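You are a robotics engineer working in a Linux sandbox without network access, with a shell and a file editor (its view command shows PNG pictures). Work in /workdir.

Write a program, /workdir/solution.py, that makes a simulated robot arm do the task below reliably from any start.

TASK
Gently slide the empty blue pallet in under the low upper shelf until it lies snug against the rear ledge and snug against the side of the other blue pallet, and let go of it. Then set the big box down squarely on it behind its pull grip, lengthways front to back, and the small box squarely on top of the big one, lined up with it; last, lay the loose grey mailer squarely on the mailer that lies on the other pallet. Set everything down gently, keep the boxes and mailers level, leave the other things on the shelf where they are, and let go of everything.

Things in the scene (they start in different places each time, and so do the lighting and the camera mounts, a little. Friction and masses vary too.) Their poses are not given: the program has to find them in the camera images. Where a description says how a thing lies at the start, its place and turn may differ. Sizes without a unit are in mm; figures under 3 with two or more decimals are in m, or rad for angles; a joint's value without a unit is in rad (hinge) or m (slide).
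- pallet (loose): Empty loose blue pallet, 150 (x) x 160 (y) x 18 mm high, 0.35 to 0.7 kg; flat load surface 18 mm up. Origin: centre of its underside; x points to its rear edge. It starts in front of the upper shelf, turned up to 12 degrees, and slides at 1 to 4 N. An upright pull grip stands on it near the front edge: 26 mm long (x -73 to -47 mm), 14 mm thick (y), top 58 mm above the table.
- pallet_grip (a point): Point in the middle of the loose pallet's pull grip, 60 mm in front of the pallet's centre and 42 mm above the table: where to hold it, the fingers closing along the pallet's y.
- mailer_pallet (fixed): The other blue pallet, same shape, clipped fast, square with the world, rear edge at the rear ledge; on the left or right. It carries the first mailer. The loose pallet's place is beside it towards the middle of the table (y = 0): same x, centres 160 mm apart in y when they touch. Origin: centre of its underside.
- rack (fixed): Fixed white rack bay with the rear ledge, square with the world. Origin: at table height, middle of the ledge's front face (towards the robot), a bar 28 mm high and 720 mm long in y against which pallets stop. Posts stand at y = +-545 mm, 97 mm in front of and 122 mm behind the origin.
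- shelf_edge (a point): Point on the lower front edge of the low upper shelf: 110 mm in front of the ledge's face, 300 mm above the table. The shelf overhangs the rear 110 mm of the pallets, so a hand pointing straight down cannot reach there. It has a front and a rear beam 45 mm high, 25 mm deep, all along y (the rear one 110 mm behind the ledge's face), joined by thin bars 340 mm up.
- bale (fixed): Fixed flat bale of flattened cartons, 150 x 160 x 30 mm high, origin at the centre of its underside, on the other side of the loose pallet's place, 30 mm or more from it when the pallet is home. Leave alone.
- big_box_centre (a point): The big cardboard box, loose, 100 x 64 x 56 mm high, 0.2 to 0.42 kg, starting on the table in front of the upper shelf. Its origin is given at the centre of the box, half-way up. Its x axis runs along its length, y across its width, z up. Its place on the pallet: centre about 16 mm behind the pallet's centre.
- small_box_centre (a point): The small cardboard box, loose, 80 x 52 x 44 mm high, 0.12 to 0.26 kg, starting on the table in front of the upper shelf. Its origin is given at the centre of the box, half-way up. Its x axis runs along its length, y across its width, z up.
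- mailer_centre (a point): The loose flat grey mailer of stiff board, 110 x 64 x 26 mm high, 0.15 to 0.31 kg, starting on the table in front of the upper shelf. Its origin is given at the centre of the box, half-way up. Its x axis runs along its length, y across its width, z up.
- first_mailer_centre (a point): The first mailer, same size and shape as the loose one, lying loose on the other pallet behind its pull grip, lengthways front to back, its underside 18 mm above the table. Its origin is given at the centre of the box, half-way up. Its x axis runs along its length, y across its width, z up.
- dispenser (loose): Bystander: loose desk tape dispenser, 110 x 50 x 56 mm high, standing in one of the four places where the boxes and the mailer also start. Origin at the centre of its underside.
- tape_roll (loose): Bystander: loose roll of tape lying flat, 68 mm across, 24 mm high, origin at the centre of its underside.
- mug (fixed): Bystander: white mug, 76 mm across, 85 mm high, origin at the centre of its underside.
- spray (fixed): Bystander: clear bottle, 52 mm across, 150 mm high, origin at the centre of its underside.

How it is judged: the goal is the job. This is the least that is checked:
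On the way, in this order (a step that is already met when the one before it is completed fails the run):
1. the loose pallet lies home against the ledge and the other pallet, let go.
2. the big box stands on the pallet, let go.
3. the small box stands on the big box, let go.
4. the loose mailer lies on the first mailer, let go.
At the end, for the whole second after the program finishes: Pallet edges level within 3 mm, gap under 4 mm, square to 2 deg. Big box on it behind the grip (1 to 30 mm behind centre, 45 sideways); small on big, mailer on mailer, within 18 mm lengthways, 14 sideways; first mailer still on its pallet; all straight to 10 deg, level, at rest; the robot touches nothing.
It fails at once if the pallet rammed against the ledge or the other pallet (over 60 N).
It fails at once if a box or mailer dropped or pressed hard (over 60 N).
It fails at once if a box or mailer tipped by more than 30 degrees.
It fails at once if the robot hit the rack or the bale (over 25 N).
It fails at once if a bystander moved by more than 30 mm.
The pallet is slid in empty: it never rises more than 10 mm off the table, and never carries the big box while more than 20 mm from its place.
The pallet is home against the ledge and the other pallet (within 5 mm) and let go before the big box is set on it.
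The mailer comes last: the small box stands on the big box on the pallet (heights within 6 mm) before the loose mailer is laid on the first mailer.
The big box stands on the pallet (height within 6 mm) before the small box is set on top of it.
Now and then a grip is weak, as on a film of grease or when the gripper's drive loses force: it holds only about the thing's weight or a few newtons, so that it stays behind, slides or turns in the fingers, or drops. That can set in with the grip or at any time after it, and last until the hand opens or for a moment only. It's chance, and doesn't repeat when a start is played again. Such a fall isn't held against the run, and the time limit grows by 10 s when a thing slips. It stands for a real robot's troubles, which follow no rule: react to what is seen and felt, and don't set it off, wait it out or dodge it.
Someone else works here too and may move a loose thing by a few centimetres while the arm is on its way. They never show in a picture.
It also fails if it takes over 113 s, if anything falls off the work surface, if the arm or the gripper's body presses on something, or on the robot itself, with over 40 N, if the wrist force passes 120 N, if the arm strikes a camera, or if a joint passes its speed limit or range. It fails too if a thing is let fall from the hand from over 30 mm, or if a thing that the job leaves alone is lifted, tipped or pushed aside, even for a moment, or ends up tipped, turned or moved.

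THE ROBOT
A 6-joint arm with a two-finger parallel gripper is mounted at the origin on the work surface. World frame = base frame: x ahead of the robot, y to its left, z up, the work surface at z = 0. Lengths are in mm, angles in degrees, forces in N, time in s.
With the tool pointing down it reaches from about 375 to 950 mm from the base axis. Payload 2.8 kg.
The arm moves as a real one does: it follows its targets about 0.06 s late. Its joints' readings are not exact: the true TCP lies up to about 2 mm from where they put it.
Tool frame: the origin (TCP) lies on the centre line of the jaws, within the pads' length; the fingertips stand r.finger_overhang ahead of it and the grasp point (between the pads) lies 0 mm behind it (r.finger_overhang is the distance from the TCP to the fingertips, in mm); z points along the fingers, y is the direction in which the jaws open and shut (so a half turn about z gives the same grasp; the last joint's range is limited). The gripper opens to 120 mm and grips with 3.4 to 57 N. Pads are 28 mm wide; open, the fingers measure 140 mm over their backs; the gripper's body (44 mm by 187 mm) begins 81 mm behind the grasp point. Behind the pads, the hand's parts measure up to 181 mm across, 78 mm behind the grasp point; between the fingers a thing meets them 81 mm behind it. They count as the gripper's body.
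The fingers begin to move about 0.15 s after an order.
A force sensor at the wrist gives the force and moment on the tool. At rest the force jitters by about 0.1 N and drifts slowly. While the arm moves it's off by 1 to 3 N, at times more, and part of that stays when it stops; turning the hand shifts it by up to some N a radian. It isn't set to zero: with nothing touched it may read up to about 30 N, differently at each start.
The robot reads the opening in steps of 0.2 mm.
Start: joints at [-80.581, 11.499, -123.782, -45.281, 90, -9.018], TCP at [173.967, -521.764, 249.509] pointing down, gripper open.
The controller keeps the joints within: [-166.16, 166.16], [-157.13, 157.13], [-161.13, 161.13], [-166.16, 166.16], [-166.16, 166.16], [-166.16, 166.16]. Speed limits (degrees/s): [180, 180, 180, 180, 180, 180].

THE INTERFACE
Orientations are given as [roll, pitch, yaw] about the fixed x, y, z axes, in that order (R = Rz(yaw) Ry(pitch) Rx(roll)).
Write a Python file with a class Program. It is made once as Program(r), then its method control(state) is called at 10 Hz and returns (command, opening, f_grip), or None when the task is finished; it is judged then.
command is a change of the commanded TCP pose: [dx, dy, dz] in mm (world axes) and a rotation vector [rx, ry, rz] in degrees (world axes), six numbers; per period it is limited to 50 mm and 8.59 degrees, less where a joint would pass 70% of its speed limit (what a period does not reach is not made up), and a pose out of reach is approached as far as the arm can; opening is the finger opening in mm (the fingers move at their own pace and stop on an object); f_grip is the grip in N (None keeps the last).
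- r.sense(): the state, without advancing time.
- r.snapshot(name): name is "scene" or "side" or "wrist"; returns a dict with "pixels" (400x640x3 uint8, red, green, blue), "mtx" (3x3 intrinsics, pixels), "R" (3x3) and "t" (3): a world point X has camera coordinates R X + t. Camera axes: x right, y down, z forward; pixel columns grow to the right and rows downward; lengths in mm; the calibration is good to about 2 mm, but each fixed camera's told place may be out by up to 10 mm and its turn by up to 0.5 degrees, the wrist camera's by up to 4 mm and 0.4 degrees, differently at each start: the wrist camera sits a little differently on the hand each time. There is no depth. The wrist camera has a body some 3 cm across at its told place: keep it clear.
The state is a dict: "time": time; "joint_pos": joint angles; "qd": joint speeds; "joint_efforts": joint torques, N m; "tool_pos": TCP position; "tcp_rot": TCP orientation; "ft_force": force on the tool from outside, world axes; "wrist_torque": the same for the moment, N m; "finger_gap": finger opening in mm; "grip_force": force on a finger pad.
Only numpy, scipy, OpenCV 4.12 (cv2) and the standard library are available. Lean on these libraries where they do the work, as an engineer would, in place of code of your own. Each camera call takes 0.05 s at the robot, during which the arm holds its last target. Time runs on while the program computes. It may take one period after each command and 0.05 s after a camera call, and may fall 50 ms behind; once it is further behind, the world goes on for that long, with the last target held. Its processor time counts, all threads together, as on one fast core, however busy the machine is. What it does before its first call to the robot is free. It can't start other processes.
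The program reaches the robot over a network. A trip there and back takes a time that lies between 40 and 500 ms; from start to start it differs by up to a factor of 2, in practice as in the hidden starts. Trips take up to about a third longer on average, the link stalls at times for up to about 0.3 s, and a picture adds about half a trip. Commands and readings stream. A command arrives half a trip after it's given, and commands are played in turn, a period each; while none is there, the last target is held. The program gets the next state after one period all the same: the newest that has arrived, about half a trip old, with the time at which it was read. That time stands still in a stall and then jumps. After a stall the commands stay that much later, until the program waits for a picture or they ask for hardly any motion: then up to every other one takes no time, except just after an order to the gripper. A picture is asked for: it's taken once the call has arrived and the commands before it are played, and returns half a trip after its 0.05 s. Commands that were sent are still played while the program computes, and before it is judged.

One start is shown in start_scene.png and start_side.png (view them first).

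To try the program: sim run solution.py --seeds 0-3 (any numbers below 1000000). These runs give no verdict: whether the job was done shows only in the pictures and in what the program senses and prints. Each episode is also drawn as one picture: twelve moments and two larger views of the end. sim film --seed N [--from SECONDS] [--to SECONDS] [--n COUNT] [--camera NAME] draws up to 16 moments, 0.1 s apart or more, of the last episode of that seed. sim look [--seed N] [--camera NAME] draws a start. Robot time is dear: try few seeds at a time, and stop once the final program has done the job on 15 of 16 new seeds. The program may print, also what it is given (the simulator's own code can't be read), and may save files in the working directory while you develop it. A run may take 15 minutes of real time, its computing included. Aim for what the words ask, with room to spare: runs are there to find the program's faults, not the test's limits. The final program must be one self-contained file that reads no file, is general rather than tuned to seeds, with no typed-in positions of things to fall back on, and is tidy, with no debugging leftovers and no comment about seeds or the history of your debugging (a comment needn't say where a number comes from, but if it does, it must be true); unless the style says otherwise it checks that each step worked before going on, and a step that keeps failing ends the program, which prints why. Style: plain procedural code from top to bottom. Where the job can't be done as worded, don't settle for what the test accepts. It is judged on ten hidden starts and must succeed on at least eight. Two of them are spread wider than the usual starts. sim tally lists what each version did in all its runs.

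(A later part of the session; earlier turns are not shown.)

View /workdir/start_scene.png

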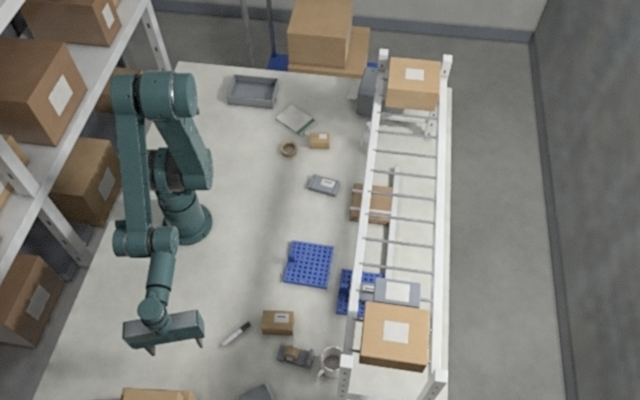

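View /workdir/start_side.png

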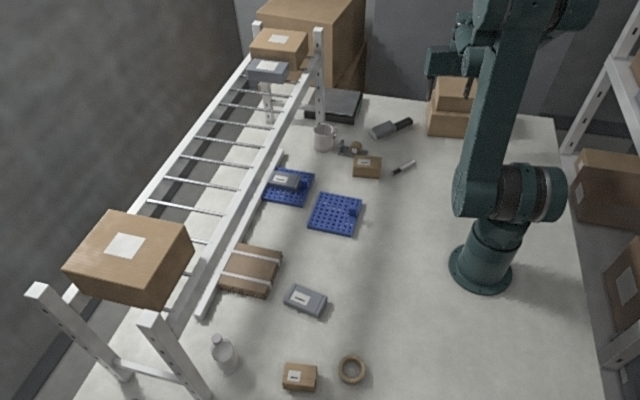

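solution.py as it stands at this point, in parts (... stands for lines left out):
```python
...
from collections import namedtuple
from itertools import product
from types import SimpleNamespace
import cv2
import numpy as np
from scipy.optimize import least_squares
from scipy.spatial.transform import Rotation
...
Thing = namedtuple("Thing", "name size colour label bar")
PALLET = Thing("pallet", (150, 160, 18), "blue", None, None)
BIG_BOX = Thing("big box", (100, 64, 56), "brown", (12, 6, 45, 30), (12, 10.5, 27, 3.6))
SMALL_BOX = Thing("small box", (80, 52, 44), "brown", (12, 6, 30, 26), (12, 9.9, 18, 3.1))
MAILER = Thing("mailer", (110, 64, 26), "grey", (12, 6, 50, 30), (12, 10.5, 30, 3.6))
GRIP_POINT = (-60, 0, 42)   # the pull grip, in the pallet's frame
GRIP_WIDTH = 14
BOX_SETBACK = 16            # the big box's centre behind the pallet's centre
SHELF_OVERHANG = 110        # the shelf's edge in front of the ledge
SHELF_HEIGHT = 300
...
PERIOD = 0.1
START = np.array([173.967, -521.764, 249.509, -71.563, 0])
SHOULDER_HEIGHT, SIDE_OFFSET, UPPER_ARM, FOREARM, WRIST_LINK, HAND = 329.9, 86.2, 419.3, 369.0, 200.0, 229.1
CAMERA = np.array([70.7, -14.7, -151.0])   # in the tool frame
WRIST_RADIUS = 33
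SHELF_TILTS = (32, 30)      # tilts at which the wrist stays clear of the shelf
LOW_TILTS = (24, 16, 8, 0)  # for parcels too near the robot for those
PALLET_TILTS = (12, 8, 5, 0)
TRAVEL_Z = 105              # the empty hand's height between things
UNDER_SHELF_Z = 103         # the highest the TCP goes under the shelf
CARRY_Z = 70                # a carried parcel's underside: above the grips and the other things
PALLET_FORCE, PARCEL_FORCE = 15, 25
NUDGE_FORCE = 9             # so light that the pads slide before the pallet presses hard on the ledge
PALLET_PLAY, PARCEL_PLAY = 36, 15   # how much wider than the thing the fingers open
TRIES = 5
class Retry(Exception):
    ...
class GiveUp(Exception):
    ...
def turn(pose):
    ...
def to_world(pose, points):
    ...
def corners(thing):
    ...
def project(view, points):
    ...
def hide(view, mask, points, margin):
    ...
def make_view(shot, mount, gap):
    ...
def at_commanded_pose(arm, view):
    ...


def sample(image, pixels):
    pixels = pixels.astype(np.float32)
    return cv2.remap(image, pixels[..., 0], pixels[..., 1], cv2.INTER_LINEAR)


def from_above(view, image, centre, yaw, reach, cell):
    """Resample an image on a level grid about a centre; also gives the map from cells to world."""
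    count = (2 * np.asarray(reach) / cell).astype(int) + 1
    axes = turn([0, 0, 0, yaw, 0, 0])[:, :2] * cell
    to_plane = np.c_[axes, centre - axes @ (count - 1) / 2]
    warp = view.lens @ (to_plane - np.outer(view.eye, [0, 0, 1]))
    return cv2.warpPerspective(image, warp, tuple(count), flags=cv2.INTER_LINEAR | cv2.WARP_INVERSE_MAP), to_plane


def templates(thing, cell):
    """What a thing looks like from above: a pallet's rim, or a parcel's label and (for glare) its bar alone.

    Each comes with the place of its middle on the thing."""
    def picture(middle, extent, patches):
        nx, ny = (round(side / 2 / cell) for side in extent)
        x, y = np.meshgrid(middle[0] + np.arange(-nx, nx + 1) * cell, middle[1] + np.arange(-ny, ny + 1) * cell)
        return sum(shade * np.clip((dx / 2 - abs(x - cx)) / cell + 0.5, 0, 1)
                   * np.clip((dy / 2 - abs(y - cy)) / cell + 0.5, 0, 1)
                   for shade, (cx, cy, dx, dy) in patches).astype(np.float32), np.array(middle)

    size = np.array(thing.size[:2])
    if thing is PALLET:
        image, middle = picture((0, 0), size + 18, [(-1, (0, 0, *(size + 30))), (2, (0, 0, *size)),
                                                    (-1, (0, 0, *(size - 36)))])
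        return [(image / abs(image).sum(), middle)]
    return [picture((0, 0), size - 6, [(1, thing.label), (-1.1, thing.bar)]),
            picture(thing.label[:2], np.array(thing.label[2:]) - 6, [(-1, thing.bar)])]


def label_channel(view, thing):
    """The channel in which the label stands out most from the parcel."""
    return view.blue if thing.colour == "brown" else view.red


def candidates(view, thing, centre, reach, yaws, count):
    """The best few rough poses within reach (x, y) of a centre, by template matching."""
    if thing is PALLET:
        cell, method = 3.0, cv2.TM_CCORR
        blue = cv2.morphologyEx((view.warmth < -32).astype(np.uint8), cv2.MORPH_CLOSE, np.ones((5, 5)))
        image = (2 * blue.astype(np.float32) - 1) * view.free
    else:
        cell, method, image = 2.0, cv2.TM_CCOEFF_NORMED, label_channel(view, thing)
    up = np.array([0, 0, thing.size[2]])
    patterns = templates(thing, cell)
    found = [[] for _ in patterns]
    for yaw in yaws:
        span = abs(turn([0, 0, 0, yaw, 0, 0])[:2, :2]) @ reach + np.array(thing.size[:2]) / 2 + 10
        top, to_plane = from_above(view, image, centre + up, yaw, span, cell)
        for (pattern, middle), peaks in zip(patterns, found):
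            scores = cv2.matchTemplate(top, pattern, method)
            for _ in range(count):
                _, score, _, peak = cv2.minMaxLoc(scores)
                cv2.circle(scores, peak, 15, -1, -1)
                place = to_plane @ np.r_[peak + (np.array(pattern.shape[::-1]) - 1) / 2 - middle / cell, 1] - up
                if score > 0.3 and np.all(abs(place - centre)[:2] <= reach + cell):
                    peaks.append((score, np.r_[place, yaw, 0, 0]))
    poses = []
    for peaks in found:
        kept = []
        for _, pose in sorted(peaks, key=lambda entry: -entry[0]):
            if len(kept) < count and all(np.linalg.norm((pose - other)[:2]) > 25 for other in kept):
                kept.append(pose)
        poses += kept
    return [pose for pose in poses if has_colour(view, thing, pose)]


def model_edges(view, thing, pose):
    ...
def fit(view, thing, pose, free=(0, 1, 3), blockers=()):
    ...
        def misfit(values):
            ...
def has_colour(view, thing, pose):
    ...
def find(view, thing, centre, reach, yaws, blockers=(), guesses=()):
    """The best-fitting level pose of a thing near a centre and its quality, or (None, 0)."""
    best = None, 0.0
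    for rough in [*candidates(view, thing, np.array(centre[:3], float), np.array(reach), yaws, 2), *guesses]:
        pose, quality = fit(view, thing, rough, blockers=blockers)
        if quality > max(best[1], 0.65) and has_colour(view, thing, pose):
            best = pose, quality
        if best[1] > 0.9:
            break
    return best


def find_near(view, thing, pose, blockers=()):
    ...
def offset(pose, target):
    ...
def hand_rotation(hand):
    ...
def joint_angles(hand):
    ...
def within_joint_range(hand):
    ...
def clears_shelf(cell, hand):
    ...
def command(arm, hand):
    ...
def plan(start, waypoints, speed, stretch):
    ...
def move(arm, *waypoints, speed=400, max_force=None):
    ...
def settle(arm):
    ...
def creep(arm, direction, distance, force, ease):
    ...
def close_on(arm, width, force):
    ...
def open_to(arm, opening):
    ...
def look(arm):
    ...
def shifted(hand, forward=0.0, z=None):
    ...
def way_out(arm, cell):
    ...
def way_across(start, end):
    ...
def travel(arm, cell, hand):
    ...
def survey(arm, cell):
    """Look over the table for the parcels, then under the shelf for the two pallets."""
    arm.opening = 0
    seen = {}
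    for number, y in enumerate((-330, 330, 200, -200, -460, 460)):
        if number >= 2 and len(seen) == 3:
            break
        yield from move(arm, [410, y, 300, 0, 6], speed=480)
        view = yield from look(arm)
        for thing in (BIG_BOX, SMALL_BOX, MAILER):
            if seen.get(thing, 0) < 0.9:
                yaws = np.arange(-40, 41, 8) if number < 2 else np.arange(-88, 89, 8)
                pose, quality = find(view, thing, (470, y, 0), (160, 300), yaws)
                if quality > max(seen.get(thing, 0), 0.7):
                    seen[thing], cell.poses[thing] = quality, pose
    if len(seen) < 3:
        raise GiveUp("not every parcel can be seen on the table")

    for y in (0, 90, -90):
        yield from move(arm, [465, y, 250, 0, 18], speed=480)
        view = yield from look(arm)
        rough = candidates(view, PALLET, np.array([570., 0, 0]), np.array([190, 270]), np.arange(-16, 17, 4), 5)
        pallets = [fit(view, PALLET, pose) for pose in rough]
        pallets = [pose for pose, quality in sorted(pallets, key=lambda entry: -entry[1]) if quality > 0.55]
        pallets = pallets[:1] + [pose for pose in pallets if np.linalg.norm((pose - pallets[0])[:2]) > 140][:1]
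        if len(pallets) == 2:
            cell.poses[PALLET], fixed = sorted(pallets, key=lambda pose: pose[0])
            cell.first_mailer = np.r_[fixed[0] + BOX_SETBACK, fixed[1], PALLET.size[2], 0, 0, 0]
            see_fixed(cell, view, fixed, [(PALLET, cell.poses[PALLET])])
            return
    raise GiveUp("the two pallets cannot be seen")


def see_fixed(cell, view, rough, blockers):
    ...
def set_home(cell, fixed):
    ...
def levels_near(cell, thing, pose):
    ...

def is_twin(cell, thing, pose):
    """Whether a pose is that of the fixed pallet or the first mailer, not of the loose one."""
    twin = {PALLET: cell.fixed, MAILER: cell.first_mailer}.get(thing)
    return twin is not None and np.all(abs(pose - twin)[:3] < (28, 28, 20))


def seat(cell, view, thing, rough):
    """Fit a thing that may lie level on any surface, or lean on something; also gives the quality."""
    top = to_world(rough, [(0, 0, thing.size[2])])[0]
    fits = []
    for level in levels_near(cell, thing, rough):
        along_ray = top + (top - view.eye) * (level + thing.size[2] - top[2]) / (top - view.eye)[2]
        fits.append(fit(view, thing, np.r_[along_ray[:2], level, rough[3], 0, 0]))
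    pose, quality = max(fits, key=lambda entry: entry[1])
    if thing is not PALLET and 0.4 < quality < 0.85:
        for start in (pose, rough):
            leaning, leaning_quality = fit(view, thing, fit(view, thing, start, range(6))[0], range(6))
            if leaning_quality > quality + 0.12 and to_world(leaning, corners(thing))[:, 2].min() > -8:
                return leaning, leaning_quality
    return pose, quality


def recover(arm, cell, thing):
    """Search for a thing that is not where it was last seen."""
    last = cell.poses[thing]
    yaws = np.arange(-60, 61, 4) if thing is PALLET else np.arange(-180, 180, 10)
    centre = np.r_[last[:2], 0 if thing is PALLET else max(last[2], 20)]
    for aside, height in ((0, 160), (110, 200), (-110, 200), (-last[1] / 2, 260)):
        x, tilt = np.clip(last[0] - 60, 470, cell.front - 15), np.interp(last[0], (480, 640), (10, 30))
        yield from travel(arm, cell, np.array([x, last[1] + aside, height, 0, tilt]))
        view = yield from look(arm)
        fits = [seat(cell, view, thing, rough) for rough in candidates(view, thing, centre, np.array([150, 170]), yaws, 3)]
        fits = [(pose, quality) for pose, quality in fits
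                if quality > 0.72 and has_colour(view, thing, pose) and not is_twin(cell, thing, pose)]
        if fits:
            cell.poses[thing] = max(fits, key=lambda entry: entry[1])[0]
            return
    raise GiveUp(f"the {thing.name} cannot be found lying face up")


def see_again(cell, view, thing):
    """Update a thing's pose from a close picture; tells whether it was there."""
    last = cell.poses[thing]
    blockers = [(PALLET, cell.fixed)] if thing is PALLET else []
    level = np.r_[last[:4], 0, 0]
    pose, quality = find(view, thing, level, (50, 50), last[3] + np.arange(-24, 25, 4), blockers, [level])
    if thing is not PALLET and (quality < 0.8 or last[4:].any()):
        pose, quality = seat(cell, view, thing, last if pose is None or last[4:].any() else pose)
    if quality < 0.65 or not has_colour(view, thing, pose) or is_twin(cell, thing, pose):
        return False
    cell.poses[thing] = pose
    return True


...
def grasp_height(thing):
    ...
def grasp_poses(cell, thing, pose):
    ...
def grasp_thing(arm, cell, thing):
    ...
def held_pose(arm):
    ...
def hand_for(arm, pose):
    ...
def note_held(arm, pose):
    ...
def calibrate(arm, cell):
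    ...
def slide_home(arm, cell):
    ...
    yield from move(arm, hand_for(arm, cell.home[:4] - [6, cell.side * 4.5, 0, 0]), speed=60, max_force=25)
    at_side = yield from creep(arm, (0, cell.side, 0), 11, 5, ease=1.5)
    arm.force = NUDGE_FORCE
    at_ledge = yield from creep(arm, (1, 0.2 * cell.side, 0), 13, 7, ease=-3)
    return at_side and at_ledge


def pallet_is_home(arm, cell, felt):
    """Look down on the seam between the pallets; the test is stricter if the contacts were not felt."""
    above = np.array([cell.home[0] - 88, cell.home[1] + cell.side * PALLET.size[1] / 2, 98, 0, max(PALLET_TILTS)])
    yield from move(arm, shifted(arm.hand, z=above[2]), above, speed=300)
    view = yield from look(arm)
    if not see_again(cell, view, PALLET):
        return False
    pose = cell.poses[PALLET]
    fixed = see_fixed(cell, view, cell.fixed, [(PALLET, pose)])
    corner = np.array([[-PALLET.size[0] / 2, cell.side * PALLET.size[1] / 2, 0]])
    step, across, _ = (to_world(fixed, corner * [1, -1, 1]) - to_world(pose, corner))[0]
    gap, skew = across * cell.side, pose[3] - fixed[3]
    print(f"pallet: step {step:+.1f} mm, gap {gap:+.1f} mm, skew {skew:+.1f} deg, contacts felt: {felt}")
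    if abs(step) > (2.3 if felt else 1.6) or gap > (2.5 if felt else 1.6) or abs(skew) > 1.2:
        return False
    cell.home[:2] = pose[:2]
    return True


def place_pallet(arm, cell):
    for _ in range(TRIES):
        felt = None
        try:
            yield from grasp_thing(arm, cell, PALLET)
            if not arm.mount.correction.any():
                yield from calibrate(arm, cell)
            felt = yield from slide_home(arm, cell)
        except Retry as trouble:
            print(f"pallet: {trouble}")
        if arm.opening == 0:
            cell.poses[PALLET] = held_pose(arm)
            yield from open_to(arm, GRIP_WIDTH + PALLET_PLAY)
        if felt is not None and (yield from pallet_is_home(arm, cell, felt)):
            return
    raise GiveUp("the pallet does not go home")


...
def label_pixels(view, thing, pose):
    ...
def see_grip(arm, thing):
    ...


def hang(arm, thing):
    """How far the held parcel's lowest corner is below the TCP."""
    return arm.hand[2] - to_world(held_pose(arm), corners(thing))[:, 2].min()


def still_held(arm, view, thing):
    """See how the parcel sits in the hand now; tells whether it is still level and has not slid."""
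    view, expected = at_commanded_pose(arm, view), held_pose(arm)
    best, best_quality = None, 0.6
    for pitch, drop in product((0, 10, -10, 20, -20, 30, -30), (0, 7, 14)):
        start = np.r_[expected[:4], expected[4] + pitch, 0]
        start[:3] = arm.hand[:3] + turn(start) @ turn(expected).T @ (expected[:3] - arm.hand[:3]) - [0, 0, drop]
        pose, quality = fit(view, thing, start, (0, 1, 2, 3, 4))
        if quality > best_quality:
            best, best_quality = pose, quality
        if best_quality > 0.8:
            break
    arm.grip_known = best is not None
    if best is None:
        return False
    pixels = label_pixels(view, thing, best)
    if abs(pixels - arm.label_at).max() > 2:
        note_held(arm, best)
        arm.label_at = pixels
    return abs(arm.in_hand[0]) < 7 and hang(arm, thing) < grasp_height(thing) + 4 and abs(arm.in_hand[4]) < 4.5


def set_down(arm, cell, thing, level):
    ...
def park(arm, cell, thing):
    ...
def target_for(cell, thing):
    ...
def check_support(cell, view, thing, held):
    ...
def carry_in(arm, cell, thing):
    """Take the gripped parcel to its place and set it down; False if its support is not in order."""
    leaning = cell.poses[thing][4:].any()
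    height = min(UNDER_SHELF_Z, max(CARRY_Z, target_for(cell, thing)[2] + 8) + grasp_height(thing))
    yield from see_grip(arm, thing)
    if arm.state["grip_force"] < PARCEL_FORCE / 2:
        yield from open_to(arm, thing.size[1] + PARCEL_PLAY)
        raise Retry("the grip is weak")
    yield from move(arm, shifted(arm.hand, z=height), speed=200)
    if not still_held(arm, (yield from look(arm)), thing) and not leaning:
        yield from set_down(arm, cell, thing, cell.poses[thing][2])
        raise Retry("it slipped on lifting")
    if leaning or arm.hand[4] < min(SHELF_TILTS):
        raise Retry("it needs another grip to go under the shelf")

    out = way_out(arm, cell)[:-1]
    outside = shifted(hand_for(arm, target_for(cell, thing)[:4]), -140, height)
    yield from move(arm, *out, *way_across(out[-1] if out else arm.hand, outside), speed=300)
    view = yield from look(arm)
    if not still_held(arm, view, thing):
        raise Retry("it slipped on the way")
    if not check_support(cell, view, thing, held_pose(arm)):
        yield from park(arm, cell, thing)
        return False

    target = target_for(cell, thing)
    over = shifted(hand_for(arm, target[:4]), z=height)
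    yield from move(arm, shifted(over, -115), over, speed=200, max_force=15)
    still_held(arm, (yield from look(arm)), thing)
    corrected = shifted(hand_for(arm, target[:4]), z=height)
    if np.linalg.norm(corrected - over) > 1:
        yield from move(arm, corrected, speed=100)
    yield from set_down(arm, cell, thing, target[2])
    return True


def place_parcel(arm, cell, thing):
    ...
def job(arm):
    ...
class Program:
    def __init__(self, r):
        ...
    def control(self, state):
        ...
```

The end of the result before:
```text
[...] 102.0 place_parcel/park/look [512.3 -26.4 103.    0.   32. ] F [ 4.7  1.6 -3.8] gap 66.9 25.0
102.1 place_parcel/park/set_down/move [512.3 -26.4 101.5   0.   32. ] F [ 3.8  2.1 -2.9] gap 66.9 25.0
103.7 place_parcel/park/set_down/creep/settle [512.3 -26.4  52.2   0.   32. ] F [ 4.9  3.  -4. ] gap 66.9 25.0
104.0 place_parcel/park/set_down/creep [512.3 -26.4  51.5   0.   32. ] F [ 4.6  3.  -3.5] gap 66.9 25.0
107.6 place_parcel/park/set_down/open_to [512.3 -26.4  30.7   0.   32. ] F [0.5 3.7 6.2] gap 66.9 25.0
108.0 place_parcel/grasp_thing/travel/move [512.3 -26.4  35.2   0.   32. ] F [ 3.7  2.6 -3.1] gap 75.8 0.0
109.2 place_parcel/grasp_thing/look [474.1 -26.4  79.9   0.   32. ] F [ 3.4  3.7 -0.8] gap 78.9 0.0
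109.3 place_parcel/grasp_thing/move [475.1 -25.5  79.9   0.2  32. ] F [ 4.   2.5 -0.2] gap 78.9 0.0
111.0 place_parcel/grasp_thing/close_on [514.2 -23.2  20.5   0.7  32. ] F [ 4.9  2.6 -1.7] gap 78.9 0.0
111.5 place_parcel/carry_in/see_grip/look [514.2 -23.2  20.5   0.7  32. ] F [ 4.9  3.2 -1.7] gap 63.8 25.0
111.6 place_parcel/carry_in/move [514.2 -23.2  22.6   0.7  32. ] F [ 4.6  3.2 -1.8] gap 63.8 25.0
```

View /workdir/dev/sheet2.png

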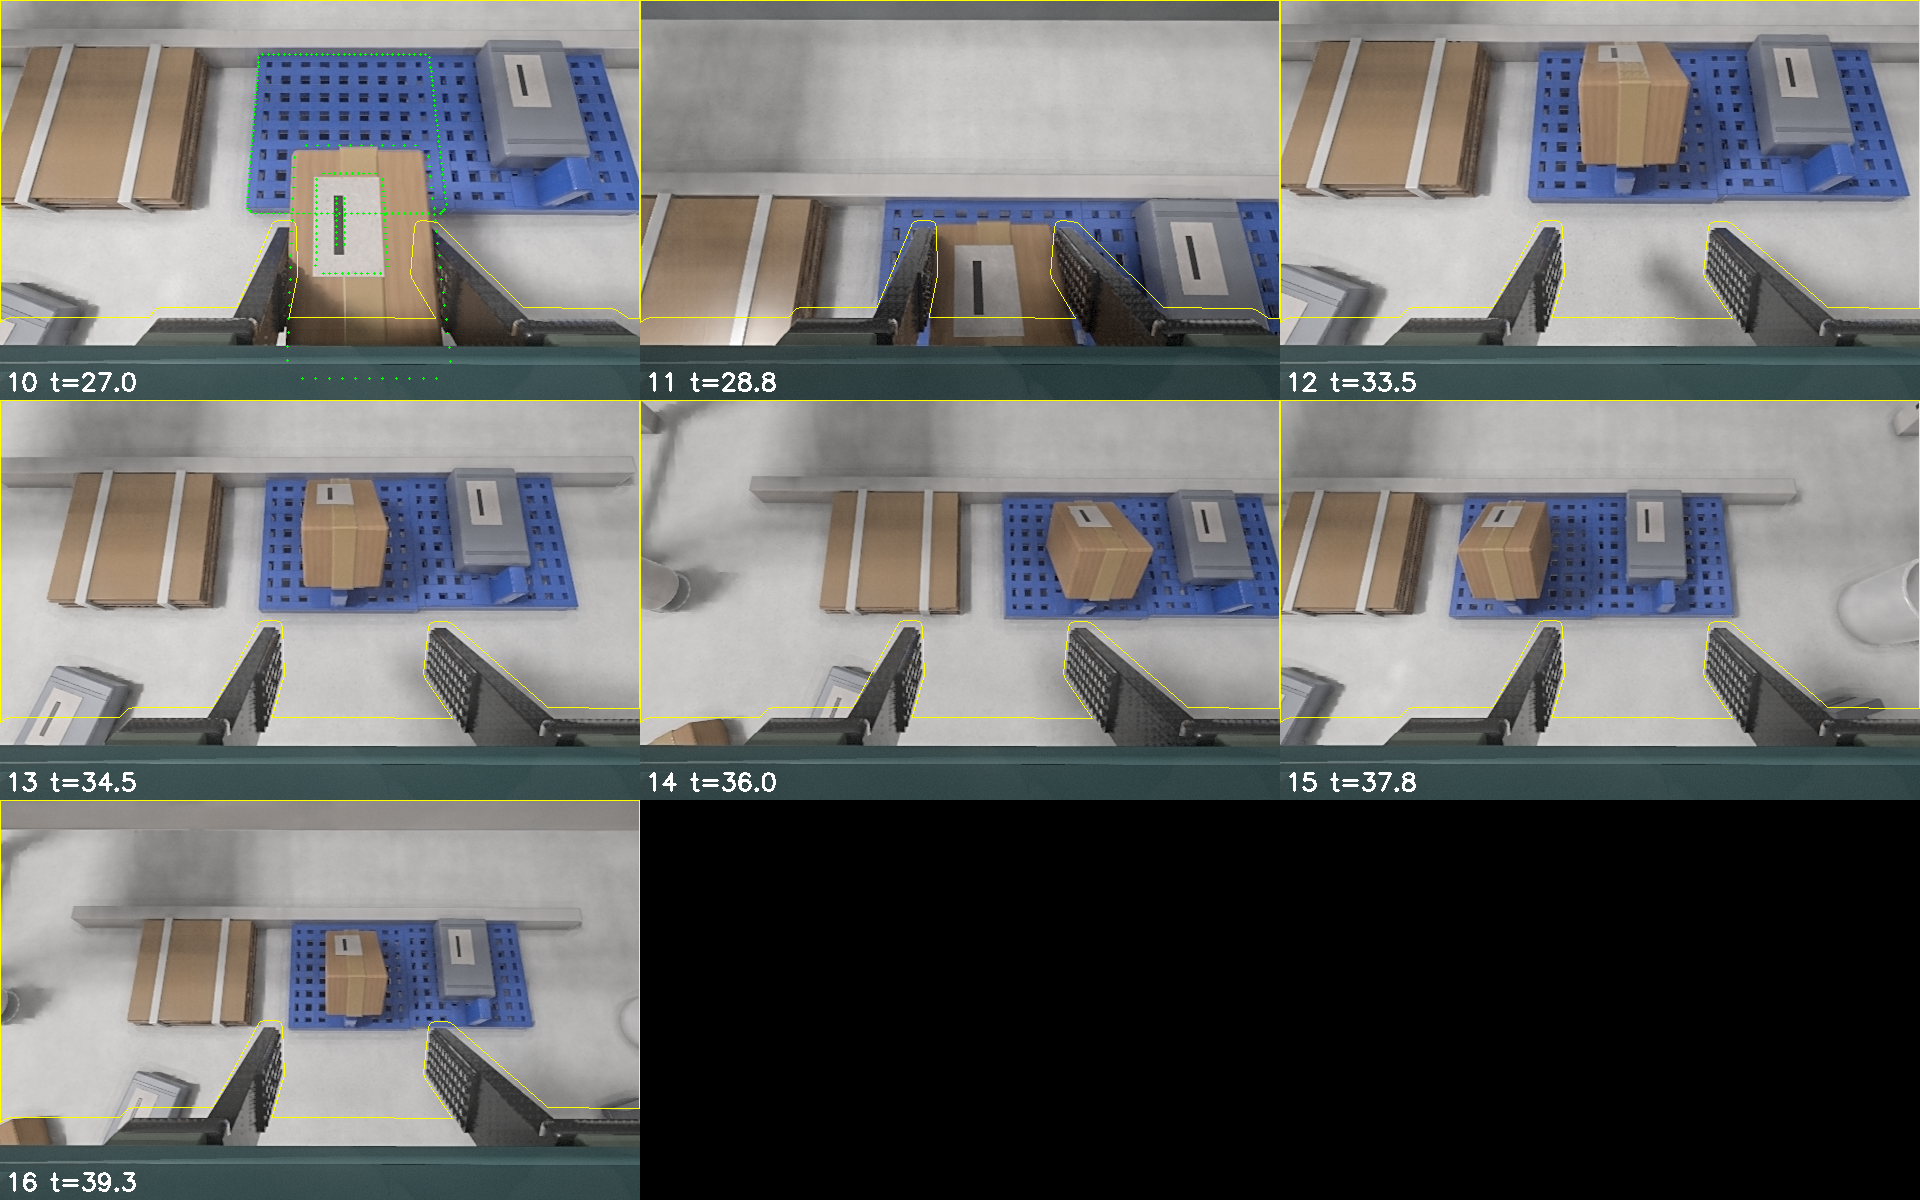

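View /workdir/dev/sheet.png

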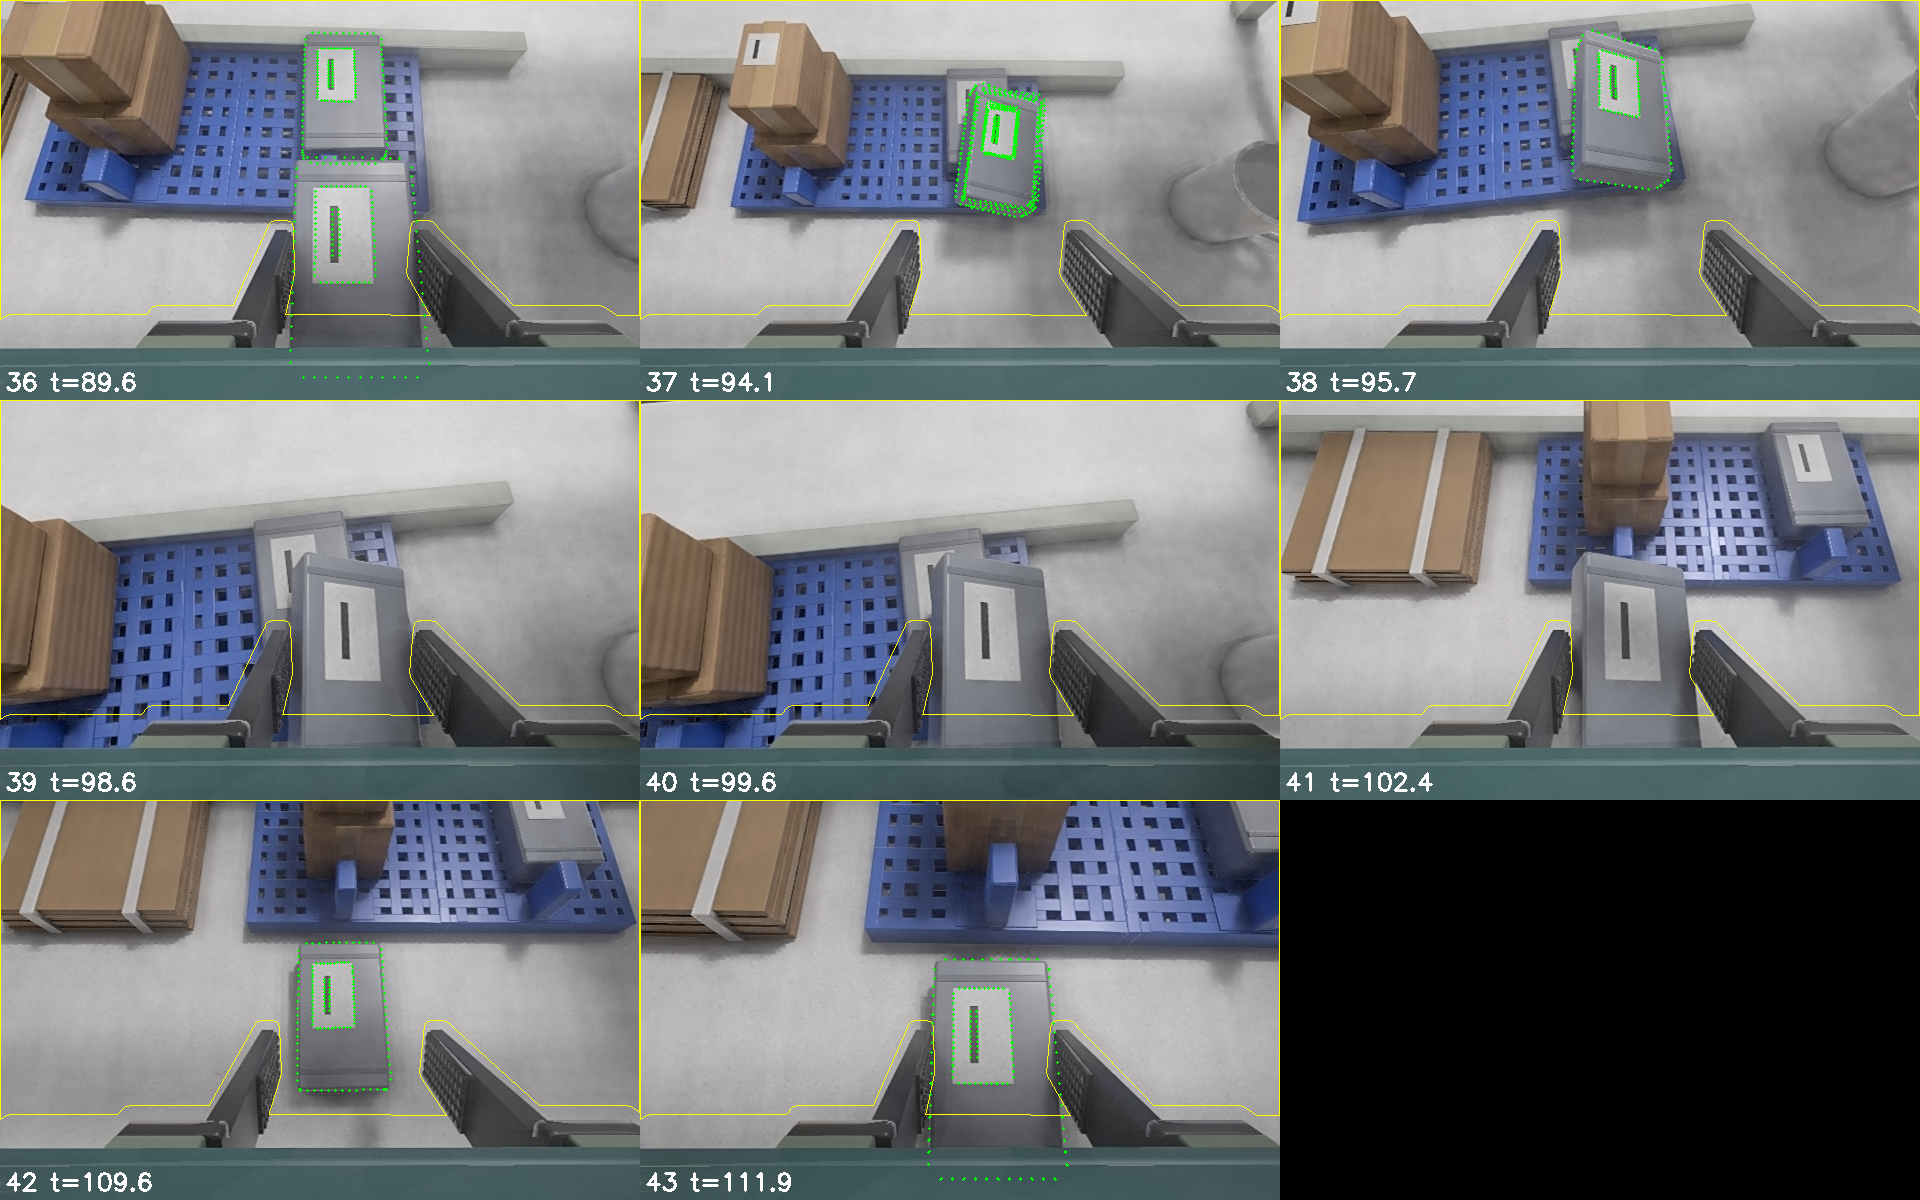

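```bash
cd /workdir; python3 - <<'E'
exec(open('dev/ed.py').read())
sub("def from_above","def templates",'''def from_above(view, image, centre, axes, reach, cell):
    """Resample an image on a grid about a centre, along two axes; also gives the map from cells to world."""
    count = (2 * np.asarray(reach) / cell).astype(int) + 1
    to_plane = np.c_[axes * cell, centre - axes @ (count - 1) * cell / 2]
    warp = view.lens @ (to_plane - np.outer(view.eye, [0, 0, 1]))
    return cv2.warpPerspective(image, warp, tuple(count), flags=cv2.INTER_LINEAR | cv2.WARP_INVERSE_MAP), to_plane


''')
rep("def candidates(view, thing, centre, reach, yaws, count):","def candidates(view, thing, centre, reach, yaws, count, pitch=0):")
rep("    up = np.array([0, 0, thing.size[2]])\n    patterns","    centre, reach = np.array(centre[:3], float), np.array(reach)\n    patterns")
rep('''        span = abs(turn([0, 0, 0, yaw, 0, 0])[:2, :2]) @ reach + np.array(thing.size[:2]) / 2 + 10
        top, to_plane = from_above(view, image, centre + up, yaw, span, cell)
''','''        axes = turn([0, 0, 0, yaw, pitch, 0])
        up = axes[:, 2] * thing.size[2]
        span = abs(axes[:2, :2]) @ reach + np.array(thing.size[:2]) / 2 + 10
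        top, to_plane = from_above(view, image, centre + up, axes[:, :2], span, cell)
''')
rep("np.r_[place, yaw, 0, 0]","np.r_[place, yaw, pitch, 0]")
rep("candidates(view, thing, np.array(centre[:3], float), np.array(reach), yaws, 2)","candidates(view, thing, centre, reach, yaws, 2)")
rep("np.array([570., 0, 0]), np.array([190, 270])","(570, 0, 0), (190, 270)")
sub("def seat","def see_again",'''def seat(cell, view, thing, rough):
    """Fit a thing that may lie level on any surface, or lean on something; also gives the quality."""
    top = to_world(rough, [(0, 0, thing.size[2])])[0]
    starts = []
    for level in levels_near(cell, thing, rough):
        along_ray = (top - view.eye) * (level - rough[2]) / (top - view.eye)[2]
        starts.append(rough + np.r_[along_ray, 0, 0, 0])
    pose, quality = max((fit(view, thing, start * [1, 1, 1, 1, 0, 0]) for start in starts), key=lambda f: f[1])
    if thing is not PALLET and quality < 0.85:
        for start in [rough, *starts] if rough[4:].any() else [pose]:
            leaning, leaning_quality = fit(view, thing, fit(view, thing, start, range(6))[0], range(6))
            if leaning_quality > max(quality + 0.12, 0.7) and to_world(leaning, corners(thing))[:, 2].min() > -8:
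                return leaning, leaning_quality
    return pose, quality


def recover(arm, cell, thing):
    """Search for a thing that is not where it was last seen."""
    last = cell.poses[thing]
    if thing is PALLET:
        height, searches = 0, [(0, np.arange(-60, 61, 4))]
    else:
        height, searches = max(last[2], 20), [(0, np.arange(-180, 180, 10)), (22, np.arange(-40, 41, 10)),
                                              (-22, np.arange(-40, 41, 10))]
    for aside, z in ((0, 160), (110, 200), (-110, 200), (-last[1] / 2, 260)):
        x, tilt = np.clip(last[0] - 60, 470, cell.front - 15), np.interp(last[0], (480, 640), (10, 30))
        yield from travel(arm, cell, np.array([x, last[1] + aside, z, 0, tilt]))
        view = yield from look(arm)
        for pitch, yaws in searches:
            rough = candidates(view, thing, (*last[:2], height + abs(pitch)), (150, 170), yaws, 2, pitch)
            fits = [(pose, quality) for pose, quality in (seat(cell, view, thing, pose) for pose in rough)
                    if quality > 0.72 and has_colour(view, thing, pose) and not is_twin(cell, thing, pose)]
            if fits:
                cell.poses[thing] = max(fits, key=lambda entry: entry[1])[0]
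                return
    raise GiveUp(f"the {thing.name} cannot be found lying face up")


''')
sub("def still_held","    arm.grip_known = best",'''def ways_to_slip(arm, view, thing):
    """Starting poses for finding the held parcel: unmoved, slid, and turned about the pads."""
    expected = held_pose(arm)
    yield expected
    for drop in (0, 10, 20):
        yield from candidates(view, thing, expected[:3] - [0, 0, drop], (50, 50), [expected[3]], 1, expected[4])
    for pitch, drop in product((10, -10, 20, -20, 30, -30), (0, 7, 14)):
        start = expected + [0, 0, 0, 0, pitch, 0]
        start[:3] = arm.hand[:3] + turn(start) @ turn(expected).T @ (expected[:3] - arm.hand[:3]) - [0, 0, drop]
        yield start


def still_held(arm, view, thing):
    """See how the parcel sits in the hand now; tells whether it is still level and has not slid."""
    view = at_commanded_pose(arm, view)
    best, best_quality = None, 0.6
    for start in ways_to_slip(arm, view, thing):
        pose, quality = fit(view, thing, start, (0, 1, 2, 3, 4))
        if quality > best_quality and np.linalg.norm(pose[:3] - arm.hand[:3]) < 75:
            best, best_quality = pose, quality
        if best_quality > 0.8:
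            break
''')
rep('''    if np.linalg.norm(corrected - over) > 1:''','''    if not arm.grip_known or not clears_shelf(cell, corrected):
        raise Retry("it slipped under the shelf")
    if np.linalg.norm(corrected - over) > 1:''')
sub("def pallet_is_home","def place_pallet",'''def seam(cell, loose, fixed):
    """The step, the gap and the skew between the two pallets' facing front corners."""
    corner = np.array([[-PALLET.size[0] / 2, cell.side * PALLET.size[1] / 2, 0]])
    step, across, _ = (to_world(fixed, corner * [1, -1, 1]) - to_world(loose, corner))[0]
    return step, across * cell.side, loose[3] - fixed[3]


def pallet_is_home(arm, cell, felt):
    """Look down on the seam between the pallets; the test is stricter if the contacts were not felt."""
    above = np.array([cell.home[0] - 88, cell.home[1] + cell.side * PALLET.size[1] / 2, 98, 0, max(PALLET_TILTS)])
    yield from move(arm, shifted(arm.hand, z=above[2]), above, speed=300)
    view = yield from look(arm)
    if not see_again(cell, view, PALLET):
        return False
    pose = cell.poses[PALLET]
    step, gap, skew = seam(cell, pose, see_fixed(cell, view, cell.fixed, [(PALLET, pose)]))
    print(f"pallet: step {step:+.1f} mm, gap {gap:+.1f} mm, skew {skew:+.1f} deg, contacts felt: {felt}")
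    if abs(step) > (2.0 if felt else 1.3) or gap > (2.0 if felt else 1.3) or abs(skew) > 1.2:
        return False
    cell.home[:2] = pose[:2]
    return True


def pallet_stayed(cell, view, box_pose):
    """Whether the pallet still lies home, judged from in front of the shelf, past the big box."""
    hidden = [(BIG_BOX, box_pose), (MAILER, cell.first_mailer)]
    loose, quality = fit(view, PALLET, cell.home, blockers=hidden + [(PALLET, cell.fixed)])
    fixed, _ = fit(view, PALLET, cell.fixed, (0, 1), hidden + [(PALLET, loose)])
    step, across = (fixed - loose)[:2]
    return quality > 0.45 and abs(step) < 2.6 and across * cell.side < PALLET.size[1] + 4


''')
save()
E
cat > dev/t5.py <<'E'
import sys,pickle,glob,time,numpy as np; sys.path[:0]=['.']
from solution import *
np.set_printoptions(precision=1,suppress=True,linewidth=190)
for f in sorted(glob.glob('dev/log_?????????.pkl')):
    L=pickle.load(open(f,'rb')); E=L['ev']; 
    ks=[k for k,(t,s,a) in enumerate(L['pics']) if abs(make_view(s,*a).tcp[2]-98)<3 and make_view(s,*a).axes[0,2]<.3 and make_view(s,*a).tcp[0]>550]
    k=ks[-1]; ps=[e for e in E if e[2]==k]; home=[e for e in ps if e[3]=='pallet'][0][6]; fx=ps[-1][6]*[1,1,1,0,0,0]; m=[e for e in ps if e[3]=='mailer'][0][6]; home=home*[1,1,1,0,0,0]
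    c=SimpleNamespace(home=home,fixed=fx,side=np.sign(fx[1]),first_mailer=m,ledge=fx[0]+75); o=[]
    for k,(t,s,a) in enumerate(L['pics']):
        v=make_view(s,*a); b=[e for e in E if e[2]==k and e[3]=='big box' and e[-1]>.7]
        if b and 500<v.tcp[0]<560 and abs(v.tcp[1]-home[1])<10 and not any(e[2]==k and e[3]=='small box' for e in E):
            hid=[(BIG_BOX,b[0][6]),(MAILER,m)]; l,q=fit(v,PALLET,home,blockers=hid+[(PALLET,fx)]); g,q2=fit(v,PALLET,fx,(0,1),hid+[(PALLET,l)])
            o.append('%s q%.2f %.2f'%((g-l)[:2]*[1,c.side]-[0,160],q,q2))
    print(f,*o)
    if '899140327' in f:
        for k in (12,13,14,15):
            v=make_view(L['pics'][k][1],*L['pics'][k][2]); t0=time.process_time()
            for pitch,yaws in [(0, np.arange(-180, 180, 10)), (22, np.arange(-40, 41, 10)),(-22, np.arange(-40, 41, 10))]:
                r=[seat(c,v,BIG_BOX,p) for p in candidates(v,BIG_BOX,(684,-34,20+abs(pitch)),(150,170),yaws,2,pitch)]
                print(k,pitch,[(p,round(q,2)) for p,q in r if q>.6],round(time.process_time()-t0,2))
            if k==12:
                p=np.array([655,-34,40,0,22,0.]); hid=[(BIG_BOX,p),(MAILER,m)]; l,q=fit(v,PALLET,home,blockers=hid+[(PALLET,fx)]); print(l-home,q, pallet_stayed(c,v,p))
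        t,s,a=L['pics'][11]; v=make_view(s,*a)
        from solution import hand_rotation
        h=np.array([684.5,-34.2,98,0,32]); arm=SimpleNamespace(hand=h,rotation=hand_rotation(h),in_hand=np.array([0,0,-28.,0,0,0]),label_at=0)
        print(still_held(arm,v,BIG_BOX),arm.grip_known,arm.in_hand)
E
python3 dev/t5.py
```

```text
dev/log_502585323.pkl [-0.4 -0.9] q1.00 1.00 [-1.1 -0.9] q1.00 1.00
dev/log_502750753.pkl [ 0.  -2.6] q1.00 0.95 [-0.2 -2.8] q1.00 1.00
dev/log_502798299.pkl [-0.3  8. ] q0.86 0.49 [   0.  -691.5] q0.56 0.00 [ 0.3 -1.7] q1.00 1.00 [ 2.5 -1.4] q1.00 0.58 [ 0.1 -1.5] q1.00 1.00
dev/log_505180476.pkl [ 0.1 -0.4] q1.00 1.00 [-0.3 -0.5] q1.00 1.00
dev/log_568841849.pkl [ 0.6 -1.8] q1.00 1.00 [-0.1 -1.9] q1.00 1.00
dev/log_584726823.pkl [ 0.8 -3.4] q1.00 1.00 [ 0.4 -3.4] q1.00 1.00
dev/log_791499757.pkl [-0.5 -1.2] q1.00 1.00 [-0.6 -1.5] q1.00 1.00
dev/log_899140327.pkl
12 0 [] 0.2
12 22 [] 0.24
12 -22 [] 0.29
[-1.8 -3.6  0.  -3.7  0.   0. ] 0.38095238095238093 False
13 0 [] 0.2
13 22 [] 0.25
13 -22 [] 0.3
14 0 [] 0.19
14 22 [] 0.24
14 -22 [] 0.29
15 0 [] 0.23
15 22 [] 0.28
15 -22 [] 0.33
False True [-45.8   0.  -36.8   0.   21.4   0. ]
dev/log_945826438.pkl [ 0.2 -1.8] q1.00 0.97 [ 4.4 -1. ] q1.00 0.78 [ 0.6 -1.7] q1.00 0.99 [-0.3 -1.8] q1.00 1.00
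```

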